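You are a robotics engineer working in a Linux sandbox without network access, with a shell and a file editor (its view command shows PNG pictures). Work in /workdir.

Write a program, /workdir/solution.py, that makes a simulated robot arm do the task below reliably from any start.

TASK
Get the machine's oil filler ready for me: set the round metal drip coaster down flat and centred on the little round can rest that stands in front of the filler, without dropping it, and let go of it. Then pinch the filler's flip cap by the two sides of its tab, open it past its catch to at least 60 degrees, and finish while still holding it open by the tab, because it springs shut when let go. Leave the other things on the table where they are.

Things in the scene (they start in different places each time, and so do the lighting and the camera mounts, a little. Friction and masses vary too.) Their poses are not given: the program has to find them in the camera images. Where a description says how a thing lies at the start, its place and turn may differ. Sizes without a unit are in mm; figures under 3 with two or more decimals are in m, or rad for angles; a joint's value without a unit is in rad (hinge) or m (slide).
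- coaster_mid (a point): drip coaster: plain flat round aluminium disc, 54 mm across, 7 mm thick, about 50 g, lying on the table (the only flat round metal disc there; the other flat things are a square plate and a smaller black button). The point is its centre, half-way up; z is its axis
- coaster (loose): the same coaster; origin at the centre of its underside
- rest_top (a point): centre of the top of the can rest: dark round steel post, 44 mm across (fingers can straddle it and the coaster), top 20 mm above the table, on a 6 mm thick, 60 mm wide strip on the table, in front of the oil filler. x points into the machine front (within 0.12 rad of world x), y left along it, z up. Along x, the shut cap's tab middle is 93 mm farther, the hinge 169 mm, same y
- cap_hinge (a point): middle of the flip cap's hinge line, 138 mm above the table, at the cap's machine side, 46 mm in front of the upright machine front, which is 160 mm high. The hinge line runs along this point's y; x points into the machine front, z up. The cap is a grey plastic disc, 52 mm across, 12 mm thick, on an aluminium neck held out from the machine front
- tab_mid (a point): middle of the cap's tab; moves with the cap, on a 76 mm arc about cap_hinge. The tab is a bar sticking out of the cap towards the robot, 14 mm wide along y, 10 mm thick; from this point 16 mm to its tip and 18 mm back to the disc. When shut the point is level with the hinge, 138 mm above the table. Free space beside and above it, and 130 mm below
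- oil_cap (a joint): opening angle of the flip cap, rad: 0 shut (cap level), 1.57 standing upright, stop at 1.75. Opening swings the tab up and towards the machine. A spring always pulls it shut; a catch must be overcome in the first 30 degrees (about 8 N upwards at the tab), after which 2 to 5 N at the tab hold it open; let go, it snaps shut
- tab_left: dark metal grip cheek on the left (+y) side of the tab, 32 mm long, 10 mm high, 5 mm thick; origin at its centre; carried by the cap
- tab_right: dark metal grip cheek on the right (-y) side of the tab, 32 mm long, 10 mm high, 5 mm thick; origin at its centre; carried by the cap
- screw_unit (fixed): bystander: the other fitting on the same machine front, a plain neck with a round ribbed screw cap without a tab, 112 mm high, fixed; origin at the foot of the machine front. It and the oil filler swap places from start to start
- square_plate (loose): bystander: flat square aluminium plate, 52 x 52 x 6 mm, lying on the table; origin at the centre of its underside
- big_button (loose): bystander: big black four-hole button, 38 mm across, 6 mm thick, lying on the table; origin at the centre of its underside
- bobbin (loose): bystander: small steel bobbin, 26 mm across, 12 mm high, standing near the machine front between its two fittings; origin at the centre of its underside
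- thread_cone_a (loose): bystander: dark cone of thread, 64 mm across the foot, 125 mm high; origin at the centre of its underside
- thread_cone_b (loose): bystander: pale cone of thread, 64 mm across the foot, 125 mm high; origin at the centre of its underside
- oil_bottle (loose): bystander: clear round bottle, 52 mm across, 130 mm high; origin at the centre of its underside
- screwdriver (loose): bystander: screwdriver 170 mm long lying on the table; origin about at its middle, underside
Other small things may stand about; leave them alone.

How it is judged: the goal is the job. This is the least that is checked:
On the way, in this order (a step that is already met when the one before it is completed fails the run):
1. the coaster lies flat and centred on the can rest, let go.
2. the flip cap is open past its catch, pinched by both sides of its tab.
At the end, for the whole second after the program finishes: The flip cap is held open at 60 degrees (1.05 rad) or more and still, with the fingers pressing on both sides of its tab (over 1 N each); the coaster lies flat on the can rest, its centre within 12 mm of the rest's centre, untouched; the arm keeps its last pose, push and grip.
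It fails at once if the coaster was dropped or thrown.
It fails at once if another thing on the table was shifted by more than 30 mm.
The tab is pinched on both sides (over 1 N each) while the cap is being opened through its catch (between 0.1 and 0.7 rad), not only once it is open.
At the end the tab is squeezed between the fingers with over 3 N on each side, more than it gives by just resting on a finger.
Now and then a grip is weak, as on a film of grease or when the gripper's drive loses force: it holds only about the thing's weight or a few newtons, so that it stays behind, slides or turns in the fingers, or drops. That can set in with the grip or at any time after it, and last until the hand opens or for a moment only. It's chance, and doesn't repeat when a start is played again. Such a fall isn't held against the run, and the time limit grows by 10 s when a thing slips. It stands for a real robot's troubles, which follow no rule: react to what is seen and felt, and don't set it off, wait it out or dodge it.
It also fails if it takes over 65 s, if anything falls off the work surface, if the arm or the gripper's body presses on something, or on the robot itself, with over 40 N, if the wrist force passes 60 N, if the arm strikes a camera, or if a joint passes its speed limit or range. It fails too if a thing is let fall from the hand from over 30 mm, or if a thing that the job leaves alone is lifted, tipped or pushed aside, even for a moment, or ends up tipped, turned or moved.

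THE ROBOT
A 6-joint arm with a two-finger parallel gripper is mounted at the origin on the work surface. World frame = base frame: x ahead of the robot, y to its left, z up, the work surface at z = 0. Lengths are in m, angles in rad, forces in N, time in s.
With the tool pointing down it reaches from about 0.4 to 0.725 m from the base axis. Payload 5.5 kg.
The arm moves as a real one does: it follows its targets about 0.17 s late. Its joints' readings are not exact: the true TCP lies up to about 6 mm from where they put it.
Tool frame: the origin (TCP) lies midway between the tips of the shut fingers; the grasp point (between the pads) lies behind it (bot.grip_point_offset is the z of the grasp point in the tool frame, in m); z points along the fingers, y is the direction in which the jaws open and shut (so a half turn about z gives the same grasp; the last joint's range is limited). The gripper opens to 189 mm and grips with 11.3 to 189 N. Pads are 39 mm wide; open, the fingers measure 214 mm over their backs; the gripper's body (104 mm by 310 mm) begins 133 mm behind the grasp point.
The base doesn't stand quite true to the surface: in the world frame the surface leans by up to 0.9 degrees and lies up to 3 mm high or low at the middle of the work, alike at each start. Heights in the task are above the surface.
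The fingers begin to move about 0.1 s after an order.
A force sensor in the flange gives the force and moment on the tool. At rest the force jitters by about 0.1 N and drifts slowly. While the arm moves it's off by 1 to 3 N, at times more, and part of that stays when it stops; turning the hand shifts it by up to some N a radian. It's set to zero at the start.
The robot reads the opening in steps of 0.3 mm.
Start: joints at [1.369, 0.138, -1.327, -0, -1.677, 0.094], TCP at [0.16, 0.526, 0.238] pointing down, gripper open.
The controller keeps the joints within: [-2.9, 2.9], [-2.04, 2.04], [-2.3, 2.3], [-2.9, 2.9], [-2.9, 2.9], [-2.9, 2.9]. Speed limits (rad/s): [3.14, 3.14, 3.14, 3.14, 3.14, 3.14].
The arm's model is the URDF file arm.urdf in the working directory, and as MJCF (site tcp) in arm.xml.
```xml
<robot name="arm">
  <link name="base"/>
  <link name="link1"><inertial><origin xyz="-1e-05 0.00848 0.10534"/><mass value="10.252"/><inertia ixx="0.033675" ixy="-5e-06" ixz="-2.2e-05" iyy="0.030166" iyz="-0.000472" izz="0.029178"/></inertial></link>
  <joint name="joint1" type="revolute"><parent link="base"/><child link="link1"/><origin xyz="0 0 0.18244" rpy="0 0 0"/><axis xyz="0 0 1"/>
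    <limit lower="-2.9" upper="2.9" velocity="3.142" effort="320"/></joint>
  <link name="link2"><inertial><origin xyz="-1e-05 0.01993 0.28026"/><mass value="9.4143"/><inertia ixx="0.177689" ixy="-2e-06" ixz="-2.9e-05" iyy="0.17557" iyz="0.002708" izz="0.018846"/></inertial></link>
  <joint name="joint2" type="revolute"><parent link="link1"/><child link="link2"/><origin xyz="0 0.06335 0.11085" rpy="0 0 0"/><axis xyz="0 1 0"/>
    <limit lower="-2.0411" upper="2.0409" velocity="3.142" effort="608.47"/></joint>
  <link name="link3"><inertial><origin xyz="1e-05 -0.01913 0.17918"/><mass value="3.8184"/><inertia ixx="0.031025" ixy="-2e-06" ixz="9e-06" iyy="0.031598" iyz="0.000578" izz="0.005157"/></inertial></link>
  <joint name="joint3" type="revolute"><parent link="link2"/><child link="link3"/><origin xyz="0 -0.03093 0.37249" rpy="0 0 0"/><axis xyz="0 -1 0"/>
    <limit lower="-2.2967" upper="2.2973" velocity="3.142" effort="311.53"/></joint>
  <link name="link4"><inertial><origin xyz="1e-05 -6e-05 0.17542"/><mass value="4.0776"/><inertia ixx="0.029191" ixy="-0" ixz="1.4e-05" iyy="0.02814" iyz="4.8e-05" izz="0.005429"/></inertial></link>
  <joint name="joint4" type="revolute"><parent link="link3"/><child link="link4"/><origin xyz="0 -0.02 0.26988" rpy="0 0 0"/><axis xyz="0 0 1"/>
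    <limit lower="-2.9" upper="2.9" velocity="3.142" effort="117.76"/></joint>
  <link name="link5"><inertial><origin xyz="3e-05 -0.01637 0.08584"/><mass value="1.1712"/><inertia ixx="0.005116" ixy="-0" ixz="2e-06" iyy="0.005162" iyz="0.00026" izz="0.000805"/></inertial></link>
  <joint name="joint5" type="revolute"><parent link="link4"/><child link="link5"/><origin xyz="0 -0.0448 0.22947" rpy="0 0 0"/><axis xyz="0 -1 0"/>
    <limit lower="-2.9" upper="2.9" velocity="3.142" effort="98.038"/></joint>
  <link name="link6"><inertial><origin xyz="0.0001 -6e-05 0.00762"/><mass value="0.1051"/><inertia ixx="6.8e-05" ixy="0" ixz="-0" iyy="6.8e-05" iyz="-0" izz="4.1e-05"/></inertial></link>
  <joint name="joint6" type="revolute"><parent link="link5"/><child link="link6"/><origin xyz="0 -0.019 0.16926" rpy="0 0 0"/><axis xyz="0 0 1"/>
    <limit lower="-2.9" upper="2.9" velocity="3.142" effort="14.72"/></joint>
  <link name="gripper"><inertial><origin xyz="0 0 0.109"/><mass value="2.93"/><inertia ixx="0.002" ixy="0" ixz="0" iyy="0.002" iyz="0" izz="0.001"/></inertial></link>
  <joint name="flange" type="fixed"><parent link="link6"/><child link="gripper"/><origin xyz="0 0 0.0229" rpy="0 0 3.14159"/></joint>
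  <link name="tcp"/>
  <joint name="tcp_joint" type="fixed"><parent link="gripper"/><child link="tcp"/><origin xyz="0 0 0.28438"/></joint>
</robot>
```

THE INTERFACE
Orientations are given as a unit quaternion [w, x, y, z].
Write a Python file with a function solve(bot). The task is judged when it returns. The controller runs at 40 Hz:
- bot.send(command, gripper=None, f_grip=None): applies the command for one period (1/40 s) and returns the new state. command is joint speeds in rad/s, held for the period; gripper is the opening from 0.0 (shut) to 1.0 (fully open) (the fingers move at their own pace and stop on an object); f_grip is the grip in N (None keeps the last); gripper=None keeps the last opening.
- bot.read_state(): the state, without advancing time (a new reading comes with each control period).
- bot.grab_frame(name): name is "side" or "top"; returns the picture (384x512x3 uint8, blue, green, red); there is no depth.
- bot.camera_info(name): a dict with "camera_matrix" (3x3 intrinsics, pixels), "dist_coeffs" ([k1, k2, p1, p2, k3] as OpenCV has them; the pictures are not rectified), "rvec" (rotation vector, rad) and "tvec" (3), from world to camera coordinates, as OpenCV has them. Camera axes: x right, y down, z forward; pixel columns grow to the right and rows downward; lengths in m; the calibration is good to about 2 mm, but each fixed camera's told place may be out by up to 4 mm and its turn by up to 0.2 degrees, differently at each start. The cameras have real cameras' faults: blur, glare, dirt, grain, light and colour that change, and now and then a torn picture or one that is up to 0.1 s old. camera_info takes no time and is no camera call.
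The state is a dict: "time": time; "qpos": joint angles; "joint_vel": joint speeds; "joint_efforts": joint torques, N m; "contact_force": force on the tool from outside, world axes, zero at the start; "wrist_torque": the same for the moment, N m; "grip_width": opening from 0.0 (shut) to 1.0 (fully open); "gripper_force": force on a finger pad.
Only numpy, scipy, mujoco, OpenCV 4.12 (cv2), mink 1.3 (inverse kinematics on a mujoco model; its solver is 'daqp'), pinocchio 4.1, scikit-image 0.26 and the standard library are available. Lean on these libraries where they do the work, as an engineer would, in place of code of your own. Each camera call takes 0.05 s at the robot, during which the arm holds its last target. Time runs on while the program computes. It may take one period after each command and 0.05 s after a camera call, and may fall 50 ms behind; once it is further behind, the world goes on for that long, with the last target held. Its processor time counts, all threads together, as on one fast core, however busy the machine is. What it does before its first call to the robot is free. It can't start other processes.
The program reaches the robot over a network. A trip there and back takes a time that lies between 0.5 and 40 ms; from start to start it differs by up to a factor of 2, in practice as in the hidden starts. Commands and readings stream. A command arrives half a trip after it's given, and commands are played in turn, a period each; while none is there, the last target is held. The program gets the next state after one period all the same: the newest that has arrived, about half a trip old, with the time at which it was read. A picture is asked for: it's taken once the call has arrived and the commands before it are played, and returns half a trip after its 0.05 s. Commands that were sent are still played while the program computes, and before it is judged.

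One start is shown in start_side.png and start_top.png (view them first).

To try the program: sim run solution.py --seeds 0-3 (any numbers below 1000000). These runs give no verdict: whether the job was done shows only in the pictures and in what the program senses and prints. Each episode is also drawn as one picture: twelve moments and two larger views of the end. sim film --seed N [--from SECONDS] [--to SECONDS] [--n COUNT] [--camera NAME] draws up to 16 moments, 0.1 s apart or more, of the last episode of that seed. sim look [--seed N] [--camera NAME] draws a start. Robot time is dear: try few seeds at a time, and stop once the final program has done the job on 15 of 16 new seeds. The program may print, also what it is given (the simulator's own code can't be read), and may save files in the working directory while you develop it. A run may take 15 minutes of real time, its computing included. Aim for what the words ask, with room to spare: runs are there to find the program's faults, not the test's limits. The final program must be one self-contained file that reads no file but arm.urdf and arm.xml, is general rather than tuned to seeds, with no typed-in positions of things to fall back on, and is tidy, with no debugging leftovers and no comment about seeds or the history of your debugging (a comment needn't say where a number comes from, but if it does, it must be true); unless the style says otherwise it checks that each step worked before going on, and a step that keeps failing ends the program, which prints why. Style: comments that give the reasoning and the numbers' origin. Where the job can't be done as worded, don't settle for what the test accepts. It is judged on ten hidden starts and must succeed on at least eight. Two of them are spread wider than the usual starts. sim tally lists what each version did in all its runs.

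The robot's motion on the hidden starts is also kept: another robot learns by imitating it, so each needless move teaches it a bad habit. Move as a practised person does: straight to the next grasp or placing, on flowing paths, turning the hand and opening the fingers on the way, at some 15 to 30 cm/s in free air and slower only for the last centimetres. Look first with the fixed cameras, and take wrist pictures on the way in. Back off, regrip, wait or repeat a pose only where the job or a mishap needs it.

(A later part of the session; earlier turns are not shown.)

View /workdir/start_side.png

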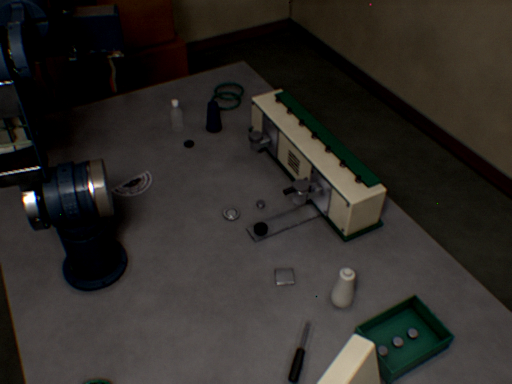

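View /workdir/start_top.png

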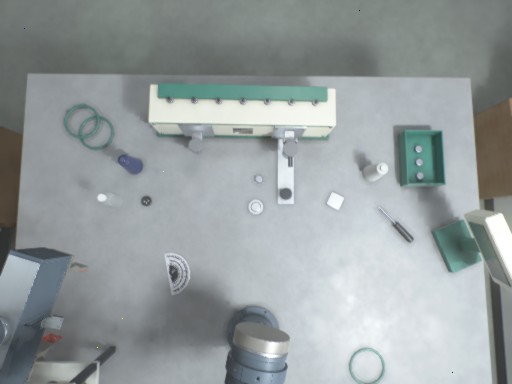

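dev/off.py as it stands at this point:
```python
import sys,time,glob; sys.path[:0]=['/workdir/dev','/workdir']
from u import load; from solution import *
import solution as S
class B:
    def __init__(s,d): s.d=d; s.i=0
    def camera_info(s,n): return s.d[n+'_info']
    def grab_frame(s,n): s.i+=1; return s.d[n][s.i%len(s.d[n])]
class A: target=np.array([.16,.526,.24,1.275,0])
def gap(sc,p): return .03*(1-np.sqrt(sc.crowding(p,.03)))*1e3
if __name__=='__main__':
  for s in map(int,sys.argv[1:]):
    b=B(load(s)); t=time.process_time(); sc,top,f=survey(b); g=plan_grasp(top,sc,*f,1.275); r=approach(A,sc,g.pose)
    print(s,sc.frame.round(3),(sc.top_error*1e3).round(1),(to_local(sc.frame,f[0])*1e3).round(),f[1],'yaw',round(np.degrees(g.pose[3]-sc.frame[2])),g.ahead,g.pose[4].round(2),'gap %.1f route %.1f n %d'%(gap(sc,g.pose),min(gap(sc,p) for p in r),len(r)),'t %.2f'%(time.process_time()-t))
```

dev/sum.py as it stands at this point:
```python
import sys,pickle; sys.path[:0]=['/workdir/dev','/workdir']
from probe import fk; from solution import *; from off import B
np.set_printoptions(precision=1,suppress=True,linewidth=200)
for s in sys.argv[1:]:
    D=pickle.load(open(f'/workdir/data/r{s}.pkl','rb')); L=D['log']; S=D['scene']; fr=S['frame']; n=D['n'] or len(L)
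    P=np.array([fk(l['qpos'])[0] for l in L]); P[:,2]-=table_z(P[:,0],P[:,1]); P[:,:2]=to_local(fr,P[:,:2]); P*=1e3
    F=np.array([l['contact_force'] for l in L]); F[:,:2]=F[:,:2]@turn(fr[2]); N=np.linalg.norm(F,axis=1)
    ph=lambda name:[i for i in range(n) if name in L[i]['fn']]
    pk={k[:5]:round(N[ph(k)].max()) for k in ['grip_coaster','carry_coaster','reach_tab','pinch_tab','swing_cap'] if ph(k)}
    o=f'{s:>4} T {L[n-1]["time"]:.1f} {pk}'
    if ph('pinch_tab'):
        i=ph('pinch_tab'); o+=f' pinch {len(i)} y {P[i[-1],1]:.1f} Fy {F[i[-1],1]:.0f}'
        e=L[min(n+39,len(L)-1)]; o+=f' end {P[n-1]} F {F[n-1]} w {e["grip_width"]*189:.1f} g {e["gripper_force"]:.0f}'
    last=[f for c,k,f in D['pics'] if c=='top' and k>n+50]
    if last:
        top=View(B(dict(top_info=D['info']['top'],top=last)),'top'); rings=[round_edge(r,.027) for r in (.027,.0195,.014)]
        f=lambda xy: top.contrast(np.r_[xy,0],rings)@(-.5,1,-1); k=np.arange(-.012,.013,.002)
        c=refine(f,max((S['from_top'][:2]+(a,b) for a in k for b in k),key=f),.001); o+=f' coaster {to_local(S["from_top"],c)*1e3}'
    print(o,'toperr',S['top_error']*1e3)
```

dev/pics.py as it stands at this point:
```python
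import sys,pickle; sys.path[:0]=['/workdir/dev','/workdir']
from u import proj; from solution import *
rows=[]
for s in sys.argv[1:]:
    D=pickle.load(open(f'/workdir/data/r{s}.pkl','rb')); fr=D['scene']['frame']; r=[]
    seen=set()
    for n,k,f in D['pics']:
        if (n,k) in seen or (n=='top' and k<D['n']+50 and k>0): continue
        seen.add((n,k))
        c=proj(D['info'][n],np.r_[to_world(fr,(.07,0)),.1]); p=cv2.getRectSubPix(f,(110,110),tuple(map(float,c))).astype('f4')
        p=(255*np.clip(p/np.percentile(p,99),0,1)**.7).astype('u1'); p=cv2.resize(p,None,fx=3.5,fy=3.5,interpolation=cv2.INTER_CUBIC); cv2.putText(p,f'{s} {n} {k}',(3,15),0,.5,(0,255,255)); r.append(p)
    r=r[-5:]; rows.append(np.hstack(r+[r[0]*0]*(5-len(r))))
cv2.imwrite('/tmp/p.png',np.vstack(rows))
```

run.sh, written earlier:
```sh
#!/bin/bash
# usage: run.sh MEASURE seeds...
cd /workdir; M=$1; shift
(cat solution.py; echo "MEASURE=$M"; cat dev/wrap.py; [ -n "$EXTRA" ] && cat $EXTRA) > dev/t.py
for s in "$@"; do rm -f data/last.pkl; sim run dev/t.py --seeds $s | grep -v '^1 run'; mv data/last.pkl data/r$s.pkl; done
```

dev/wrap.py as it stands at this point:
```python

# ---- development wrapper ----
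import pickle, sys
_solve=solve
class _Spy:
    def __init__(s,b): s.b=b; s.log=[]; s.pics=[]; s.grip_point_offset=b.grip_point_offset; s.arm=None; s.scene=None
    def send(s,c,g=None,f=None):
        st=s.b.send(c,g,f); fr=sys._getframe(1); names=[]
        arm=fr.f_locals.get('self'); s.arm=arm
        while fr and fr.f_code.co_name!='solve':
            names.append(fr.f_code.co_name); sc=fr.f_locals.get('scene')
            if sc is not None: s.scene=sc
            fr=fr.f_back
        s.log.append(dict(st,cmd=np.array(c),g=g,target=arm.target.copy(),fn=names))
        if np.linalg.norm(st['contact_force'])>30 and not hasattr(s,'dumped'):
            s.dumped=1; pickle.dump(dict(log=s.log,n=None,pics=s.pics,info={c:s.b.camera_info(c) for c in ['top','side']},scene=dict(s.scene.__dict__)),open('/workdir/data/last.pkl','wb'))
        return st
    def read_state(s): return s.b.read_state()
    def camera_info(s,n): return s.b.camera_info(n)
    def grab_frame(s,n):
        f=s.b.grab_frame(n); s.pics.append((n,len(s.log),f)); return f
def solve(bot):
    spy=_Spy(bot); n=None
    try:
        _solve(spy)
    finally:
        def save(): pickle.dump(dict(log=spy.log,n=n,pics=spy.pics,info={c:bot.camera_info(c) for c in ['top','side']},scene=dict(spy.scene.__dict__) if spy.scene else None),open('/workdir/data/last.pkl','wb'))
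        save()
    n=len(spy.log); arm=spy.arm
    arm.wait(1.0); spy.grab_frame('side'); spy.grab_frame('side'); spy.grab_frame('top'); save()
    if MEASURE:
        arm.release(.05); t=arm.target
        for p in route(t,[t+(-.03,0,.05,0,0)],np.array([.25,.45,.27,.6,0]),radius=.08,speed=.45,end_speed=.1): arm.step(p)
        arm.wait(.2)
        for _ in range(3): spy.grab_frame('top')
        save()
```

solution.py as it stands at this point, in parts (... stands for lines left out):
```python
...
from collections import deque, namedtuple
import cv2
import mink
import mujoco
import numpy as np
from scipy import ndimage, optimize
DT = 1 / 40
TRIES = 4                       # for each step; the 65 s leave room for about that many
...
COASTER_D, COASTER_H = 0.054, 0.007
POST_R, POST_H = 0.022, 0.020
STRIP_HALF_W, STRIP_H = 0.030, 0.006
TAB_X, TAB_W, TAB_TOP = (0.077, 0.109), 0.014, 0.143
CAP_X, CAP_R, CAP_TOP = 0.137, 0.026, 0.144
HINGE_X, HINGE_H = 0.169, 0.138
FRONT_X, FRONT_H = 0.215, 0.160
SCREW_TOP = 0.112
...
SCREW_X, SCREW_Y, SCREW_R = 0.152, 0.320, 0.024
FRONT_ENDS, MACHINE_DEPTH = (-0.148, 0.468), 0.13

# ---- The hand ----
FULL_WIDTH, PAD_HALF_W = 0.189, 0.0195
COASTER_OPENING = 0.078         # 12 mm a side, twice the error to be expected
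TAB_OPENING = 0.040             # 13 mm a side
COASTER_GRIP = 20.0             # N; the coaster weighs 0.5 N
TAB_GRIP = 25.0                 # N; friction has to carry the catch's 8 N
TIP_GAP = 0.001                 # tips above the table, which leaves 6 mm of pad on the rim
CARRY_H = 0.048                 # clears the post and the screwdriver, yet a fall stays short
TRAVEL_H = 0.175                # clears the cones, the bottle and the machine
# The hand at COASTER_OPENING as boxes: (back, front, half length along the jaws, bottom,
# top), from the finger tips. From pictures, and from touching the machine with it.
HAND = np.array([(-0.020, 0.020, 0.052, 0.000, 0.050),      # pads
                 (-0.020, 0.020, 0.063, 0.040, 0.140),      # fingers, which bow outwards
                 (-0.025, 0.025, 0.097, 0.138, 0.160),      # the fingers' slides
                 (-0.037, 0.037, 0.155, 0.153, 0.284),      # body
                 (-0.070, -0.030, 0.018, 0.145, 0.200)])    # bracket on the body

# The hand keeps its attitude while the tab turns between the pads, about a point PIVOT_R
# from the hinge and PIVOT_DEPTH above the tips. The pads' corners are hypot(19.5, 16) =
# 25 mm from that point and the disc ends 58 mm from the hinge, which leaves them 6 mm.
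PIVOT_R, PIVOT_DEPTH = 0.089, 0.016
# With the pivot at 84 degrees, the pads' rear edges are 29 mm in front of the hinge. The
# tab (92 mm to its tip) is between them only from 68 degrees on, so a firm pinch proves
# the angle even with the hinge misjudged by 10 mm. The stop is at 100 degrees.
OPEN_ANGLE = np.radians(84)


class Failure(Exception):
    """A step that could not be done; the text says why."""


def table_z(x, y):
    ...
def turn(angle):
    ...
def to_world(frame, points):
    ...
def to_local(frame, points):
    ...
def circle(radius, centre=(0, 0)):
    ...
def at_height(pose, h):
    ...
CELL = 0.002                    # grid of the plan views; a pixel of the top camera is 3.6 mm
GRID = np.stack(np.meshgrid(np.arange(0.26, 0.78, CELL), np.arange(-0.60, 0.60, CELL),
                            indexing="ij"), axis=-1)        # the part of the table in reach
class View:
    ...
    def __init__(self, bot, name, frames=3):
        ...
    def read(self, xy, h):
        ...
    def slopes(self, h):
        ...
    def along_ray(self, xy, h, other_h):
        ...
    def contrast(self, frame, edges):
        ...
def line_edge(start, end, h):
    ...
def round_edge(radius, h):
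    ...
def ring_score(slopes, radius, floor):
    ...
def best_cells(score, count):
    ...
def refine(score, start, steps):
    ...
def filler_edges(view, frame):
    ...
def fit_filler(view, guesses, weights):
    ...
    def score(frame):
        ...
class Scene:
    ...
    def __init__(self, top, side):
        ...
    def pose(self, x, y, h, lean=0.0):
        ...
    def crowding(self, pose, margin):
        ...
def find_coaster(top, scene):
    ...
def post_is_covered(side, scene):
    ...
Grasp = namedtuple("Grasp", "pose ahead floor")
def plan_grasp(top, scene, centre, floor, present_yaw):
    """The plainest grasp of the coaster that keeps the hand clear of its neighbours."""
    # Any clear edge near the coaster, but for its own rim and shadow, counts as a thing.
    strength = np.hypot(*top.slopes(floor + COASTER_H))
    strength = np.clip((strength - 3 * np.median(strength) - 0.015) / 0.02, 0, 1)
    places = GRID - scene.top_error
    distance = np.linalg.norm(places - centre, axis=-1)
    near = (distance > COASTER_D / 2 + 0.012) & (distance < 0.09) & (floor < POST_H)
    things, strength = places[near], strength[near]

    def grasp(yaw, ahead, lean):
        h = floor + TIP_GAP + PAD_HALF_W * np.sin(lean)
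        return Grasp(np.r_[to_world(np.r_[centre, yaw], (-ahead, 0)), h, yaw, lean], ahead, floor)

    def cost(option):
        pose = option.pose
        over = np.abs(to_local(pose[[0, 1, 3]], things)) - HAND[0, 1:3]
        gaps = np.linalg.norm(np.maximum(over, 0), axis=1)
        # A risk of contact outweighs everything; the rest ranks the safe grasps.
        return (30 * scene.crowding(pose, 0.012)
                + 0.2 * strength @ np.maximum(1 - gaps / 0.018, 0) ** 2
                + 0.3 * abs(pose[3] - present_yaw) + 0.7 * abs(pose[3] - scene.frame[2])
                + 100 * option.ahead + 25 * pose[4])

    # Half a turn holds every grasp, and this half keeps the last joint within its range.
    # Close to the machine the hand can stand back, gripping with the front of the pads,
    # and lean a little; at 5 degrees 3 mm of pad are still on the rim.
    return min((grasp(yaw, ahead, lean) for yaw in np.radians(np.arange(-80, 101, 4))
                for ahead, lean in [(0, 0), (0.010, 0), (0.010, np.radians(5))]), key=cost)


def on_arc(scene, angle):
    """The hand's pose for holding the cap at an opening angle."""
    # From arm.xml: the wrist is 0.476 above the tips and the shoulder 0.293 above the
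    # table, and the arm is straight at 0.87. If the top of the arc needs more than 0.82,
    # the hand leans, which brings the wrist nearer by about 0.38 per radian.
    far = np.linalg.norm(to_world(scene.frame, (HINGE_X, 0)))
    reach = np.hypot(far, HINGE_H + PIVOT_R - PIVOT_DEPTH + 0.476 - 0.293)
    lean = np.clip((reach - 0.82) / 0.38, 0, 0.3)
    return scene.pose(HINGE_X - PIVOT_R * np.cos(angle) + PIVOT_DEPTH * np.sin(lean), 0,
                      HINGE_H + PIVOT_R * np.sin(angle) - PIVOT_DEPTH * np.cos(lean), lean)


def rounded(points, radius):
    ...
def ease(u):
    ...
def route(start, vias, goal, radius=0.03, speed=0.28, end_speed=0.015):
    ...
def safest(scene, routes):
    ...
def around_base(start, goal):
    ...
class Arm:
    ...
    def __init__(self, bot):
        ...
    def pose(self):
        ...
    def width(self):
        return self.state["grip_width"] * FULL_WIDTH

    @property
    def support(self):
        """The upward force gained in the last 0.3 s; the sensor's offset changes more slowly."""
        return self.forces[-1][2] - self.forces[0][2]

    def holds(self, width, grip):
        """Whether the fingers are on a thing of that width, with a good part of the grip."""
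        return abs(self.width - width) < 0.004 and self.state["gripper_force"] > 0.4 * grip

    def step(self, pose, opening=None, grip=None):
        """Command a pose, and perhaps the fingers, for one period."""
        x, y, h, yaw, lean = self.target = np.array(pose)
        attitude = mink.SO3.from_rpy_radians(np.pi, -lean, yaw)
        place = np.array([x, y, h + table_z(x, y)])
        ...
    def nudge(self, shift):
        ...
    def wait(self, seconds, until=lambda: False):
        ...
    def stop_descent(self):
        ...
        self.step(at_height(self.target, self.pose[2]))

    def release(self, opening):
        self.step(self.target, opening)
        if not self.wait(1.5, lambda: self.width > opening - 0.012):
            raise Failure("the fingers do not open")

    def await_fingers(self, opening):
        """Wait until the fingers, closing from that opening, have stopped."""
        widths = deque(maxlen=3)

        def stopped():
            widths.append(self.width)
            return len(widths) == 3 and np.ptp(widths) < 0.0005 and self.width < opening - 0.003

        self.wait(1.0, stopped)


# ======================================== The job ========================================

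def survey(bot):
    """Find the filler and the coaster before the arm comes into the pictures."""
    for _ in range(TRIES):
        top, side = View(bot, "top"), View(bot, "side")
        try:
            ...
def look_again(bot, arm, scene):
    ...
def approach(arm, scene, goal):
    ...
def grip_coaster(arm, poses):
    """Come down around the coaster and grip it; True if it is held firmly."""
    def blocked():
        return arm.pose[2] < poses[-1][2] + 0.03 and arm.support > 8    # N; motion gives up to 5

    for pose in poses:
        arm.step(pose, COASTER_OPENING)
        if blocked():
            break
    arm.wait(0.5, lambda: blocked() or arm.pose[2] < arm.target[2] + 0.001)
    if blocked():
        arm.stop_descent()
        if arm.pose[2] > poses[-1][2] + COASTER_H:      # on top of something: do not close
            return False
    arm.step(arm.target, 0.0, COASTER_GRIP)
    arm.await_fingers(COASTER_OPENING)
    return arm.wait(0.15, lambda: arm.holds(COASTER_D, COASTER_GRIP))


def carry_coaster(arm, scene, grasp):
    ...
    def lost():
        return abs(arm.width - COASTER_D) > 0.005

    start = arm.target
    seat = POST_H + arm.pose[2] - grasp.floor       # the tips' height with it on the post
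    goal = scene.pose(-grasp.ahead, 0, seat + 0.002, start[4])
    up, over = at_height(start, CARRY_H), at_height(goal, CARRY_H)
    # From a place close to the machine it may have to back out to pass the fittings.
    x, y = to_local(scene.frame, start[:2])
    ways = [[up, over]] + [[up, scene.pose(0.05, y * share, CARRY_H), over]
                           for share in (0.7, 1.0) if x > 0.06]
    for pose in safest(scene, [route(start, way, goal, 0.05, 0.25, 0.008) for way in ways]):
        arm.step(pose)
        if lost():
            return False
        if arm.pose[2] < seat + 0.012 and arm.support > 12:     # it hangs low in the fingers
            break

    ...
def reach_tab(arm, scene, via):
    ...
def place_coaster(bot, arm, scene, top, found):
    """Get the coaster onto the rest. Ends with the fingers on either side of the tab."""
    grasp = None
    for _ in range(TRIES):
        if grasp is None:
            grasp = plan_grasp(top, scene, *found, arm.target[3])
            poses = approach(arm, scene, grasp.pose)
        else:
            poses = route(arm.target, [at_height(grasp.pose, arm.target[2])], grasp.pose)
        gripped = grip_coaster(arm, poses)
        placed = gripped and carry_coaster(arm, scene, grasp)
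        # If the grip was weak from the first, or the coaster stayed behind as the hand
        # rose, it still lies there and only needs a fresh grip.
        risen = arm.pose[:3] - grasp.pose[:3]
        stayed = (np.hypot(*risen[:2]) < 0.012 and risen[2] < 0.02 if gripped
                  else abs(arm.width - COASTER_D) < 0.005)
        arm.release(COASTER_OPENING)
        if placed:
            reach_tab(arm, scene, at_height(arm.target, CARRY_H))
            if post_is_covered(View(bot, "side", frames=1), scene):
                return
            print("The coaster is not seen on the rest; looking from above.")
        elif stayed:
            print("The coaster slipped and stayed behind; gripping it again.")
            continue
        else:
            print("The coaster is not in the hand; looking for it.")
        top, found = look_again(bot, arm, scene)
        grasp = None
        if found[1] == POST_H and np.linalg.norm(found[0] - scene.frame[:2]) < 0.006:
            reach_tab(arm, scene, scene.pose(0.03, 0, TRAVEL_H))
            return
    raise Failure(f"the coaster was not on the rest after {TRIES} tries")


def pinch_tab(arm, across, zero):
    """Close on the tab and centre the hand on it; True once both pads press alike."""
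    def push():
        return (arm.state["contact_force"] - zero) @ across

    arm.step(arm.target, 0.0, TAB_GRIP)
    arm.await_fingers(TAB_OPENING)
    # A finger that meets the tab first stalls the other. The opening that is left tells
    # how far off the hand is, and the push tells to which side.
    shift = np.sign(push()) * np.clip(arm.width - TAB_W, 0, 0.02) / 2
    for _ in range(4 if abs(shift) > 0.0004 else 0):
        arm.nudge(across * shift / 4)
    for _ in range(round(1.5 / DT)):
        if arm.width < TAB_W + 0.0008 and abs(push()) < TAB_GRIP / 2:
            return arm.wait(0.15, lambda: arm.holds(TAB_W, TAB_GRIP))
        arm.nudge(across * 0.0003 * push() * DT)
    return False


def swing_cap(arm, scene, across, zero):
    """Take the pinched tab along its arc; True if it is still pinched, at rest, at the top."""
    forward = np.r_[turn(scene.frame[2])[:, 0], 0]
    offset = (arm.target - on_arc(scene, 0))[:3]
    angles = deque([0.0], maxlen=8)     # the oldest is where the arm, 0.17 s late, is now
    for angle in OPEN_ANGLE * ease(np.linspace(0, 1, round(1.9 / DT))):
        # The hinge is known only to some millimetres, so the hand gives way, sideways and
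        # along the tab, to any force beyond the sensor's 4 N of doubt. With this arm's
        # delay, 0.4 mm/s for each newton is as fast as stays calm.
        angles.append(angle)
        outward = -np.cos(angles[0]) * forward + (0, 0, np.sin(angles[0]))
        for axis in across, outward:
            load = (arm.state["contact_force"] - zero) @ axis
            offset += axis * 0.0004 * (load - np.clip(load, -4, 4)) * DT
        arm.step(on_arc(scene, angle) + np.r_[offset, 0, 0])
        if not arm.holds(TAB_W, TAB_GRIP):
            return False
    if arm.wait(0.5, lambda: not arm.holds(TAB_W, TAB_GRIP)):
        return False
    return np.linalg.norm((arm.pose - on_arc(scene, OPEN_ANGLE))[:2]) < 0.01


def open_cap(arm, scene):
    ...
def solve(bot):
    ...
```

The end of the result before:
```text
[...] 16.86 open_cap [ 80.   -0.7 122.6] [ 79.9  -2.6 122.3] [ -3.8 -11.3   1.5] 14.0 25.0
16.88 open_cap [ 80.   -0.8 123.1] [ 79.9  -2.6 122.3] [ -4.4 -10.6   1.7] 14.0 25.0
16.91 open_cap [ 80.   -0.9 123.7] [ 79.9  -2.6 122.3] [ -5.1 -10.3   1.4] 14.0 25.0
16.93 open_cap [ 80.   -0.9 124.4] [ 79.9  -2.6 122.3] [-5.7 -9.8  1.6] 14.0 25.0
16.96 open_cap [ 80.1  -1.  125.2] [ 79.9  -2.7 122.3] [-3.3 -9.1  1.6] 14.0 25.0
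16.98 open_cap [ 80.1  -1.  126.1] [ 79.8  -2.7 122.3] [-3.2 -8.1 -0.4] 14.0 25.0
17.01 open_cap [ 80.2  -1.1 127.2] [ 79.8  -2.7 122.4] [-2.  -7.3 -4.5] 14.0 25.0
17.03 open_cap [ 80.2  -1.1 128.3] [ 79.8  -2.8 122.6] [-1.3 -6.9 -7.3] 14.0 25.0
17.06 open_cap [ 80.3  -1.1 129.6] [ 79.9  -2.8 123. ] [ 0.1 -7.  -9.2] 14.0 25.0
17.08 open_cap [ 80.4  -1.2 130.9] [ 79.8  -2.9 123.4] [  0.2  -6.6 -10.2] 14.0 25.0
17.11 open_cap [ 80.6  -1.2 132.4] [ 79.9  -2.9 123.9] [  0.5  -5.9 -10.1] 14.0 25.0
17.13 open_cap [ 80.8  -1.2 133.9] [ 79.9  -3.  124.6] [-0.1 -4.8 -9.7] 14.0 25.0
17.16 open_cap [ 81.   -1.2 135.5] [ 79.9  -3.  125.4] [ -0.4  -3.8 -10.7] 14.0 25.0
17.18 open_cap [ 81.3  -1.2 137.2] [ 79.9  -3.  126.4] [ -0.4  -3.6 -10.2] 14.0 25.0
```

```bash
cd /workdir; (sed '/^def solve/,$d' solution.py; cat <<'E'
def solve(bot):
    arm=Arm(bot); sc,top,f=survey(bot); g=plan_grasp(top,sc,*f,arm.target[3])
    base=g.pose.copy(); first=True
    for h,ahead,lean,grip in [(.5,0,0,20),(.5,0,0,12),(.5,10,0,12),(1.2,10,3,12),(1.8,10,5,12),(2.5,0,0,12),(3.3,0,0,12),(2.7,10,5,12),(4,0,0,12)]:
        p=np.r_[to_world(base[[0,1,3]],(-ahead/1e3,0)),h/1e3,base[3],np.radians(lean)]
        for q in (approach(arm,sc,p) if first else route(arm.target,[at_height(arm.target,.04),at_height(p,.04)],p)): arm.step(q,COASTER_OPENING)
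        first=False; arm.wait(.4); z=arm.state['contact_force']; arm.step(arm.target,0.,grip); arm.wait(.5)
        print(h,ahead,lean,grip,'h %.1f w %.1f g %.1f'%(arm.pose[2]*1e3,arm.width*1e3,arm.state['gripper_force']),z.round(1),(arm.state['contact_force']-z).round(1)); arm.release(COASTER_OPENING)
E
) > dev/probe3.py; sim run dev/probe3.py --seeds 13
```

```text
seed 13: ran (21.8 s, 0.12 s of it while the program computed)
  peaks (forces smoothed over 0.04 s; joint_speed as a share of its limit): {'wrist_N': 38.34, 'joint_speed': 0.3}
  printed:
    0.5 0 0 20 h 0.9 w 53.2 g 20.0 [2.4 2.1 0.8] [ 0.2 -0.1  1. ]
    0.5 0 0 12 h 0.9 w 53.5 g 12.0 [2.1 1.9 0.8] [0.4 0.5 0.6]
    0.5 10 0 12 h 1.0 w 53.5 g 12.0 [2.5 1.7 0.7] [-0.1  0.3 -0. ]
    1.2 10 3 12 h 1.7 w 53.2 g 12.0 [2.2 1.7 0.1] [0.1 0.4 2.1]
    1.8 10 5 12 h 2.3 w 52.9 g 12.0 [1.8 2.  0.4] [ 0.1 -0.6  0.6]
    2.5 0 0 12 h 3.2 w 52.9 g 12.0 [2.  2.  0.8] [ 0.3 -0.4  0.6]
    3.3 0 0 12 h 3.9 w 51.1 g 27.3 [2.1 1.6 0.2] [-1.3 -3.9 38.2]
    2.7 10 5 12 h 3.4 w 51.7 g 13.0 [1.8 1.9 0.6] [-1.7  0.   9.6]
    4 0 0 12 h 5.6 w 45.4 g 19.8 [1.9 2.3 0.6] [-5.  -4.6 34.1]
seed 13 drawn, picture: /workdir/pics/film_46_13.png
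1 run
```

```bash
cd /workdir; python - <<'E'
s=open('solution.py').read()
def rep(a,b):
    global s
    assert s.count(a)==1,a
    s=s.replace(a,b)
rep('''COASTER_GRIP = 20.0             # N; the coaster weighs 0.5 N
TAB_GRIP = 25.0                 # N; friction has to carry the catch's 8 N
TIP_GAP = 0.001                 # tips above the table, which leaves 6 mm of pad on the rim
''','''LIGHT_GRIP = 12.0               # N; about the gripper's least, and the coaster weighs 0.5 N
FIRM_GRIP = 25.0                # N; friction on the tab has to carry the catch's 8 N
WEAK_GRIP = 7.0                 # N; a pad force below this is a grip that has failed
# Trial grasps held the coaster's rim with the tips up to 3 mm above the table, and rode up
# on it from 4 mm. The arm stops 0.5 mm short, so this gap keeps the tips just clear.
TIP_GAP = 0.0004
''')
rep('''# The hand keeps its attitude while the tab turns between the pads, about a point PIVOT_R
# from the hinge and PIVOT_DEPTH above the tips. The pads' corners are hypot(19.5, 16) =
# 25 mm from that point and the disc ends 58 mm from the hinge, which leaves them 6 mm.
PIVOT_R, PIVOT_DEPTH = 0.089, 0.016
# With the pivot at 84 degrees, the pads' rear edges are 29 mm in front of the hinge. The
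# tab (92 mm to its tip) is between them only from 68 degrees on, so a firm pinch proves
# the angle even with the hinge misjudged by 10 mm. The stop is at 100 degrees.
OPEN_ANGLE = np.radians(84)
''','''# The hand keeps its attitude while the tab turns between the pads. It turns about a point
# near the middle of the pinched length: PIVOT_R from the hinge, and (ahead, up) from the
# tips' middle. The pads' front corners are hypot(14.5, 16) = 21.6 mm from that point and
# the disc beside the tab ends 57 mm from the hinge, which leaves them over 5 mm.
PIVOT_R, PIVOT_IN_HAND = 0.084, (0.005, 0.016)
# With the pivot at 86 degrees, the pads' rear edges are 30 mm in front of the hinge. The
# tab (92 mm to its tip) is between them only from 67 degrees on, so a firm pinch proves
# 60 degrees even with the hinge misjudged by 10 mm. The stop is at 100 degrees.
OPEN_ANGLE = np.radians(86)
''')
rep('''and lean a little; at 5 degrees 3 mm of pad are still on the rim.''','''and lean by 3 degrees, which lifts the place of contact by 1.6 mm.''')
rep('''(0.010, np.radians(5))''','''(0.012, np.radians(3))''')
rep('''+ 100 * option.ahead + 25 * pose[4])''','''+ 100 * option.ahead + 30 * pose[4])''')
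rep('''HINGE_H + PIVOT_R - PIVOT_DEPTH + 0.476''','''HINGE_H + PIVOT_R - PIVOT_IN_HAND[1] + 0.476''')
rep('''    return scene.pose(HINGE_X - PIVOT_R * np.cos(angle) + PIVOT_DEPTH * np.sin(lean), 0,
                      HINGE_H + PIVOT_R * np.sin(angle) - PIVOT_DEPTH * np.cos(lean), lean)
''','''    pivot = HINGE_X - PIVOT_R * np.cos(angle), HINGE_H + PIVOT_R * np.sin(angle)
    x, h = pivot - turn(lean) @ PIVOT_IN_HAND
    return scene.pose(x, 0, h, lean)
''')
rep('''    def holds(self, width, grip):
        """Whether the fingers are on a thing of that width, with a good part of the grip."""
        return abs(self.width - width) < 0.004 and self.state["gripper_force"] > 0.4 * grip
''','''    def spans(self, width):
        """Whether the fingers are on a thing of that width; the pads give by up to 1 mm."""
        return abs(self.width - width) < 0.002

    def holds(self, width):
        return self.spans(width) and self.state["gripper_force"] > WEAK_GRIP
''')
a=s.index("    def await_fingers"); b=s.index("# ======================================== The job")
s=s[:a]+'''    def close(self, speed):
        """Close lightly, at a speed in m/s, until the fingers have stopped."""
        start = self.width
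        widths = deque([start], maxlen=3)
        for tick in range(1, round(1.2 / DT)):
            self.step(self.target, max(start - speed * tick * DT, 0.0), LIGHT_GRIP)
            widths.append(self.width)
            if self.width < start - 0.004 and np.ptp(widths) < 0.0005:
                break
        self.step(self.target, 0.0)


'''+s[b:]
rep('''    arm.wait(0.5, lambda: blocked() or arm.pose[2] < arm.target[2] + 0.001)
    if blocked():
        arm.stop_descent()
        if arm.pose[2] > poses[-1][2] + COASTER_H:      # on top of something: do not close
            return False
    arm.step(arm.target, 0.0, COASTER_GRIP)
    arm.await_fingers(COASTER_OPENING)
    return arm.wait(0.15, lambda: arm.holds(COASTER_D, COASTER_GRIP))
''','''    arm.wait(0.6, lambda: blocked() or arm.pose[2] < arm.target[2] + 0.0012)
    if blocked():
        arm.stop_descent()
    if arm.pose[2] > poses[-1][2] + 0.002:      # it stands on something; closing would wedge
        return False
    arm.close(0.4)
    return arm.wait(0.15, lambda: arm.holds(COASTER_D))
''')
rep('''        return abs(arm.width - COASTER_D) > 0.005

    start''','''        # A failing grip is given up while the coaster is still on the table; once in the
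        # air, a weak hold is better than none.
        lifted = arm.pose[2] > grasp.pose[2] + 0.005
        return arm.width < COASTER_D - 0.005 or not (lifted or arm.holds(COASTER_D))

    start''')
rep('''        if arm.pose[2] < seat + 0.012 and arm.support > 12:     # it hangs low in the fingers
            break
''','''        if arm.support > 12 and np.linalg.norm((arm.pose - goal)[:3]) < 0.008:
            break                                   # it hangs low in the fingers
''')
rep('''        stayed = (np.hypot(*risen[:2]) < 0.012 and risen[2] < 0.02 if gripped
                  else abs(arm.width - COASTER_D) < 0.005)
''','''        stayed = np.linalg.norm(risen) < 0.015 if gripped else arm.spans(COASTER_D)
''')
a=s.index("def pinch_tab"); b=s.index("def swing_cap")
s=s[:a]+'''def pinch_tab(arm, across, zero):
    """Close on the tab and centre the hand on it; True once both pads press on it."""
    def push():
        return (arm.state["contact_force"] - zero) @ across

    arm.close(0.13)     # slowly, as one finger meets the rigid tab before the other
    # That finger pushes the arm aside, or else stalls the other one. The opening that is
    # left then tells how far off the hand still is, and the push tells to which side.
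    shift = ((arm.pose - arm.target)[:3] @ across
             + np.sign(push()) * np.clip(arm.width - TAB_W, 0, 0.02) / 2)
    for _ in range(3):
        arm.nudge(across * shift / 3)
    for _ in range(round(1.5 / DT)):
        if arm.width < TAB_W + 0.0008 and abs(push()) < LIGHT_GRIP:
            arm.step(arm.target, 0.0, FIRM_GRIP)
            return arm.wait(0.15, lambda: arm.holds(TAB_W))
        arm.nudge(across * GIVE * push() * DT)
    return False


'''+s[b:]
s=s.replace("holds(TAB_W, TAB_GRIP)","holds(TAB_W)")
rep('''4 N of doubt. With this arm's
        # delay, 0.4 mm/s for each newton is as fast as stays calm.
''','''4 N of doubt.
''')
rep("axis * 0.0004 * (load","axis * GIVE * (load")
rep('''OPEN_ANGLE = np.radians(86)
''','''OPEN_ANGLE = np.radians(86)
# How fast the hand gives way to a force, in m/s per N. The arm yields by about 1 mm to 6 N
# sideways, so a force fades in 0.4 s: slowly enough for the arm's delay of 0.17 s.
GIVE = 0.0004
''')
open('solution.py','w').write(s)

s=open('dev/wrap.py').read()
rep("        for p in route(t,[t+","""        sc=spy.scene; g=sc.pose(.049,0,.128)
        for p in route(t,[sc.pose(.04,0,.19)],g): arm.step(p,.05 if arm.pose[2]>.17 else 0.)
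        arm.wait(.2)
        for i in range(90):
            arm.nudge(np.r_[turn(sc.frame[2])[:,0]*.01*DT,0])
            if np.linalg.norm(arm.forces[-1]-arm.forces[0])>3.5: break
        print('tab tip is %.1f mm farther than believed'%((to_local(sc.frame,arm.pose[:2])[0]+.0195-.077)*1e3)); t=arm.target
        for p in route(t,[t+""")
rep("(-.03,0,.05,0,0)","(-.05,0,.02,0,0)")
open('dev/wrap.py','w').write(s)
E
python dev/off.py 143 187 188 166 163 197; dev/run.sh 1 143 187 20 9; python dev/sum.py 143 187 20 9; python dev/pics.py 143 187 20 9
```

View /tmp/p.png

```text
143 [ 0.407 -0.173  0.039] [4.7 1.9] [132. 281.] 0.0 yaw 22 0.012 0.05 gap 4.1 route 3.6 n 125 t 0.32
187 [ 0.438  0.228 -0.045] [-0.6  1.2] [122.  92.] 0.0 yaw -37 0.012 0.05 gap 13.3 route 13.2 n 110 t 0.23
188 [0.46  0.145 0.028] [ 0.9 -0.7] [102.  89.] 0.0 yaw -42 0.01 0.0 gap 15.9 route 15.9 n 115 t 0.32
166 [ 0.463  0.243 -0.065] [ 1.5 -0.1] [ 114. -284.] 0.0 yaw -4 0.012 0.05 gap 11.5 route 11.0 n 145 t 0.28
163 [ 0.428 -0.165  0.075] [ 0.2 -2.9] [116. 111.] 0.0 yaw -16 0.012 0.05 gap 11.1 route 11.0 n 143 t 0.29
197 [ 0.43  -0.134  0.02 ] [-4.1 -0.9] [142. 462.] 0.0 yaw 7 0.01 0.0 gap 28.2 route 28.2 n 108 t 0.31
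seed 143: ran (19.27 s, 0.17 s of it while the program computed)
  peaks (forces smoothed over 0.04 s; joint_speed as a share of its limit): {'wrist_N': 21.97, 'joint_speed': 0.39}
  printed:
    The coaster is on the rest and the cap is held open.
    tab tip is 1.9 mm farther than believed
seed 143 drawn, picture: /workdir/pics/film_47_143.png
seed 187: ran (17.28 s, 0.15 s of it while the program computed)
  peaks (forces smoothed over 0.04 s; joint_speed as a share of its limit): {'wrist_N': 24.78, 'joint_speed': 0.48}
  printed:
    The coaster is on the rest and the cap is held open.
    tab tip is -4.4 mm farther than believed
seed 187 drawn, picture: /workdir/pics/film_48_187.png
seed 20: ran (21.68 s, 0.12 s of it while the program computed)
  peaks (forces smoothed over 0.04 s; joint_speed as a share of its limit): {'wrist_N': 26.57, 'joint_speed': 0.61}
  printed:
    The coaster is on the rest and the cap is held open.
    tab tip is -1.3 mm farther than believed
seed 20 drawn, picture: /workdir/pics/film_49_20.png
seed 9: ran (18.2 s, 0.17 s of it while the program computed)
  peaks (forces smoothed over 0.04 s; joint_speed as a share of its limit): {'wrist_N': 13.22, 'joint_speed': 0.3}
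  printed:
    The coaster is on the rest and the cap is held open.
    tab tip is -0.9 mm farther than believed
seed 9 drawn, picture: /workdir/pics/film_50_9.png
 143 T 11.3 {'grip_': 5, 'carry': 7, 'reach': 5, 'pinch': 22, 'swing': 14} pinch 25 y 1.6 Fy 8 end [158.    2.4 206.8] F [-6.   2.  -7.7] w 14.0 g 25 coaster [-1.6 -3.3] toperr [4.7 2. ]
 187 T 10.5 {'grip_': 5, 'carry': 11, 'reach': 5, 'pinch': 27, 'swing': 17} pinch 28 y -2.6 Fy -10 end [158.8  -2.6 204.7] F [-9.2  2.6 -8.4] w 14.0 g 25 coaster [4.1 4.9] toperr [-0.7  1.3]
  20 T 14.7 {'grip_': 4, 'carry': 12, 'reach': 6, 'pinch': 30, 'swing': 20} pinch 36 y 4.1 Fy 8 end [157.    5.6 205.1] F [-2.8 -4.2 -7.7] w 14.0 g 25 coaster [12.3 -3.5] toperr [1.  0.8]
   9 T 11.0 {'grip_': 3, 'carry': 11, 'reach': 6, 'pinch': 6, 'swing': 15} pinch 21 y -0.4 Fy -3 end [157.9  -0.1 205.7] F [-8.5  2.7 -9. ] w 14.0 g 25 coaster [-2.2  1.1] toperr [ 5.8 -0.6]
```

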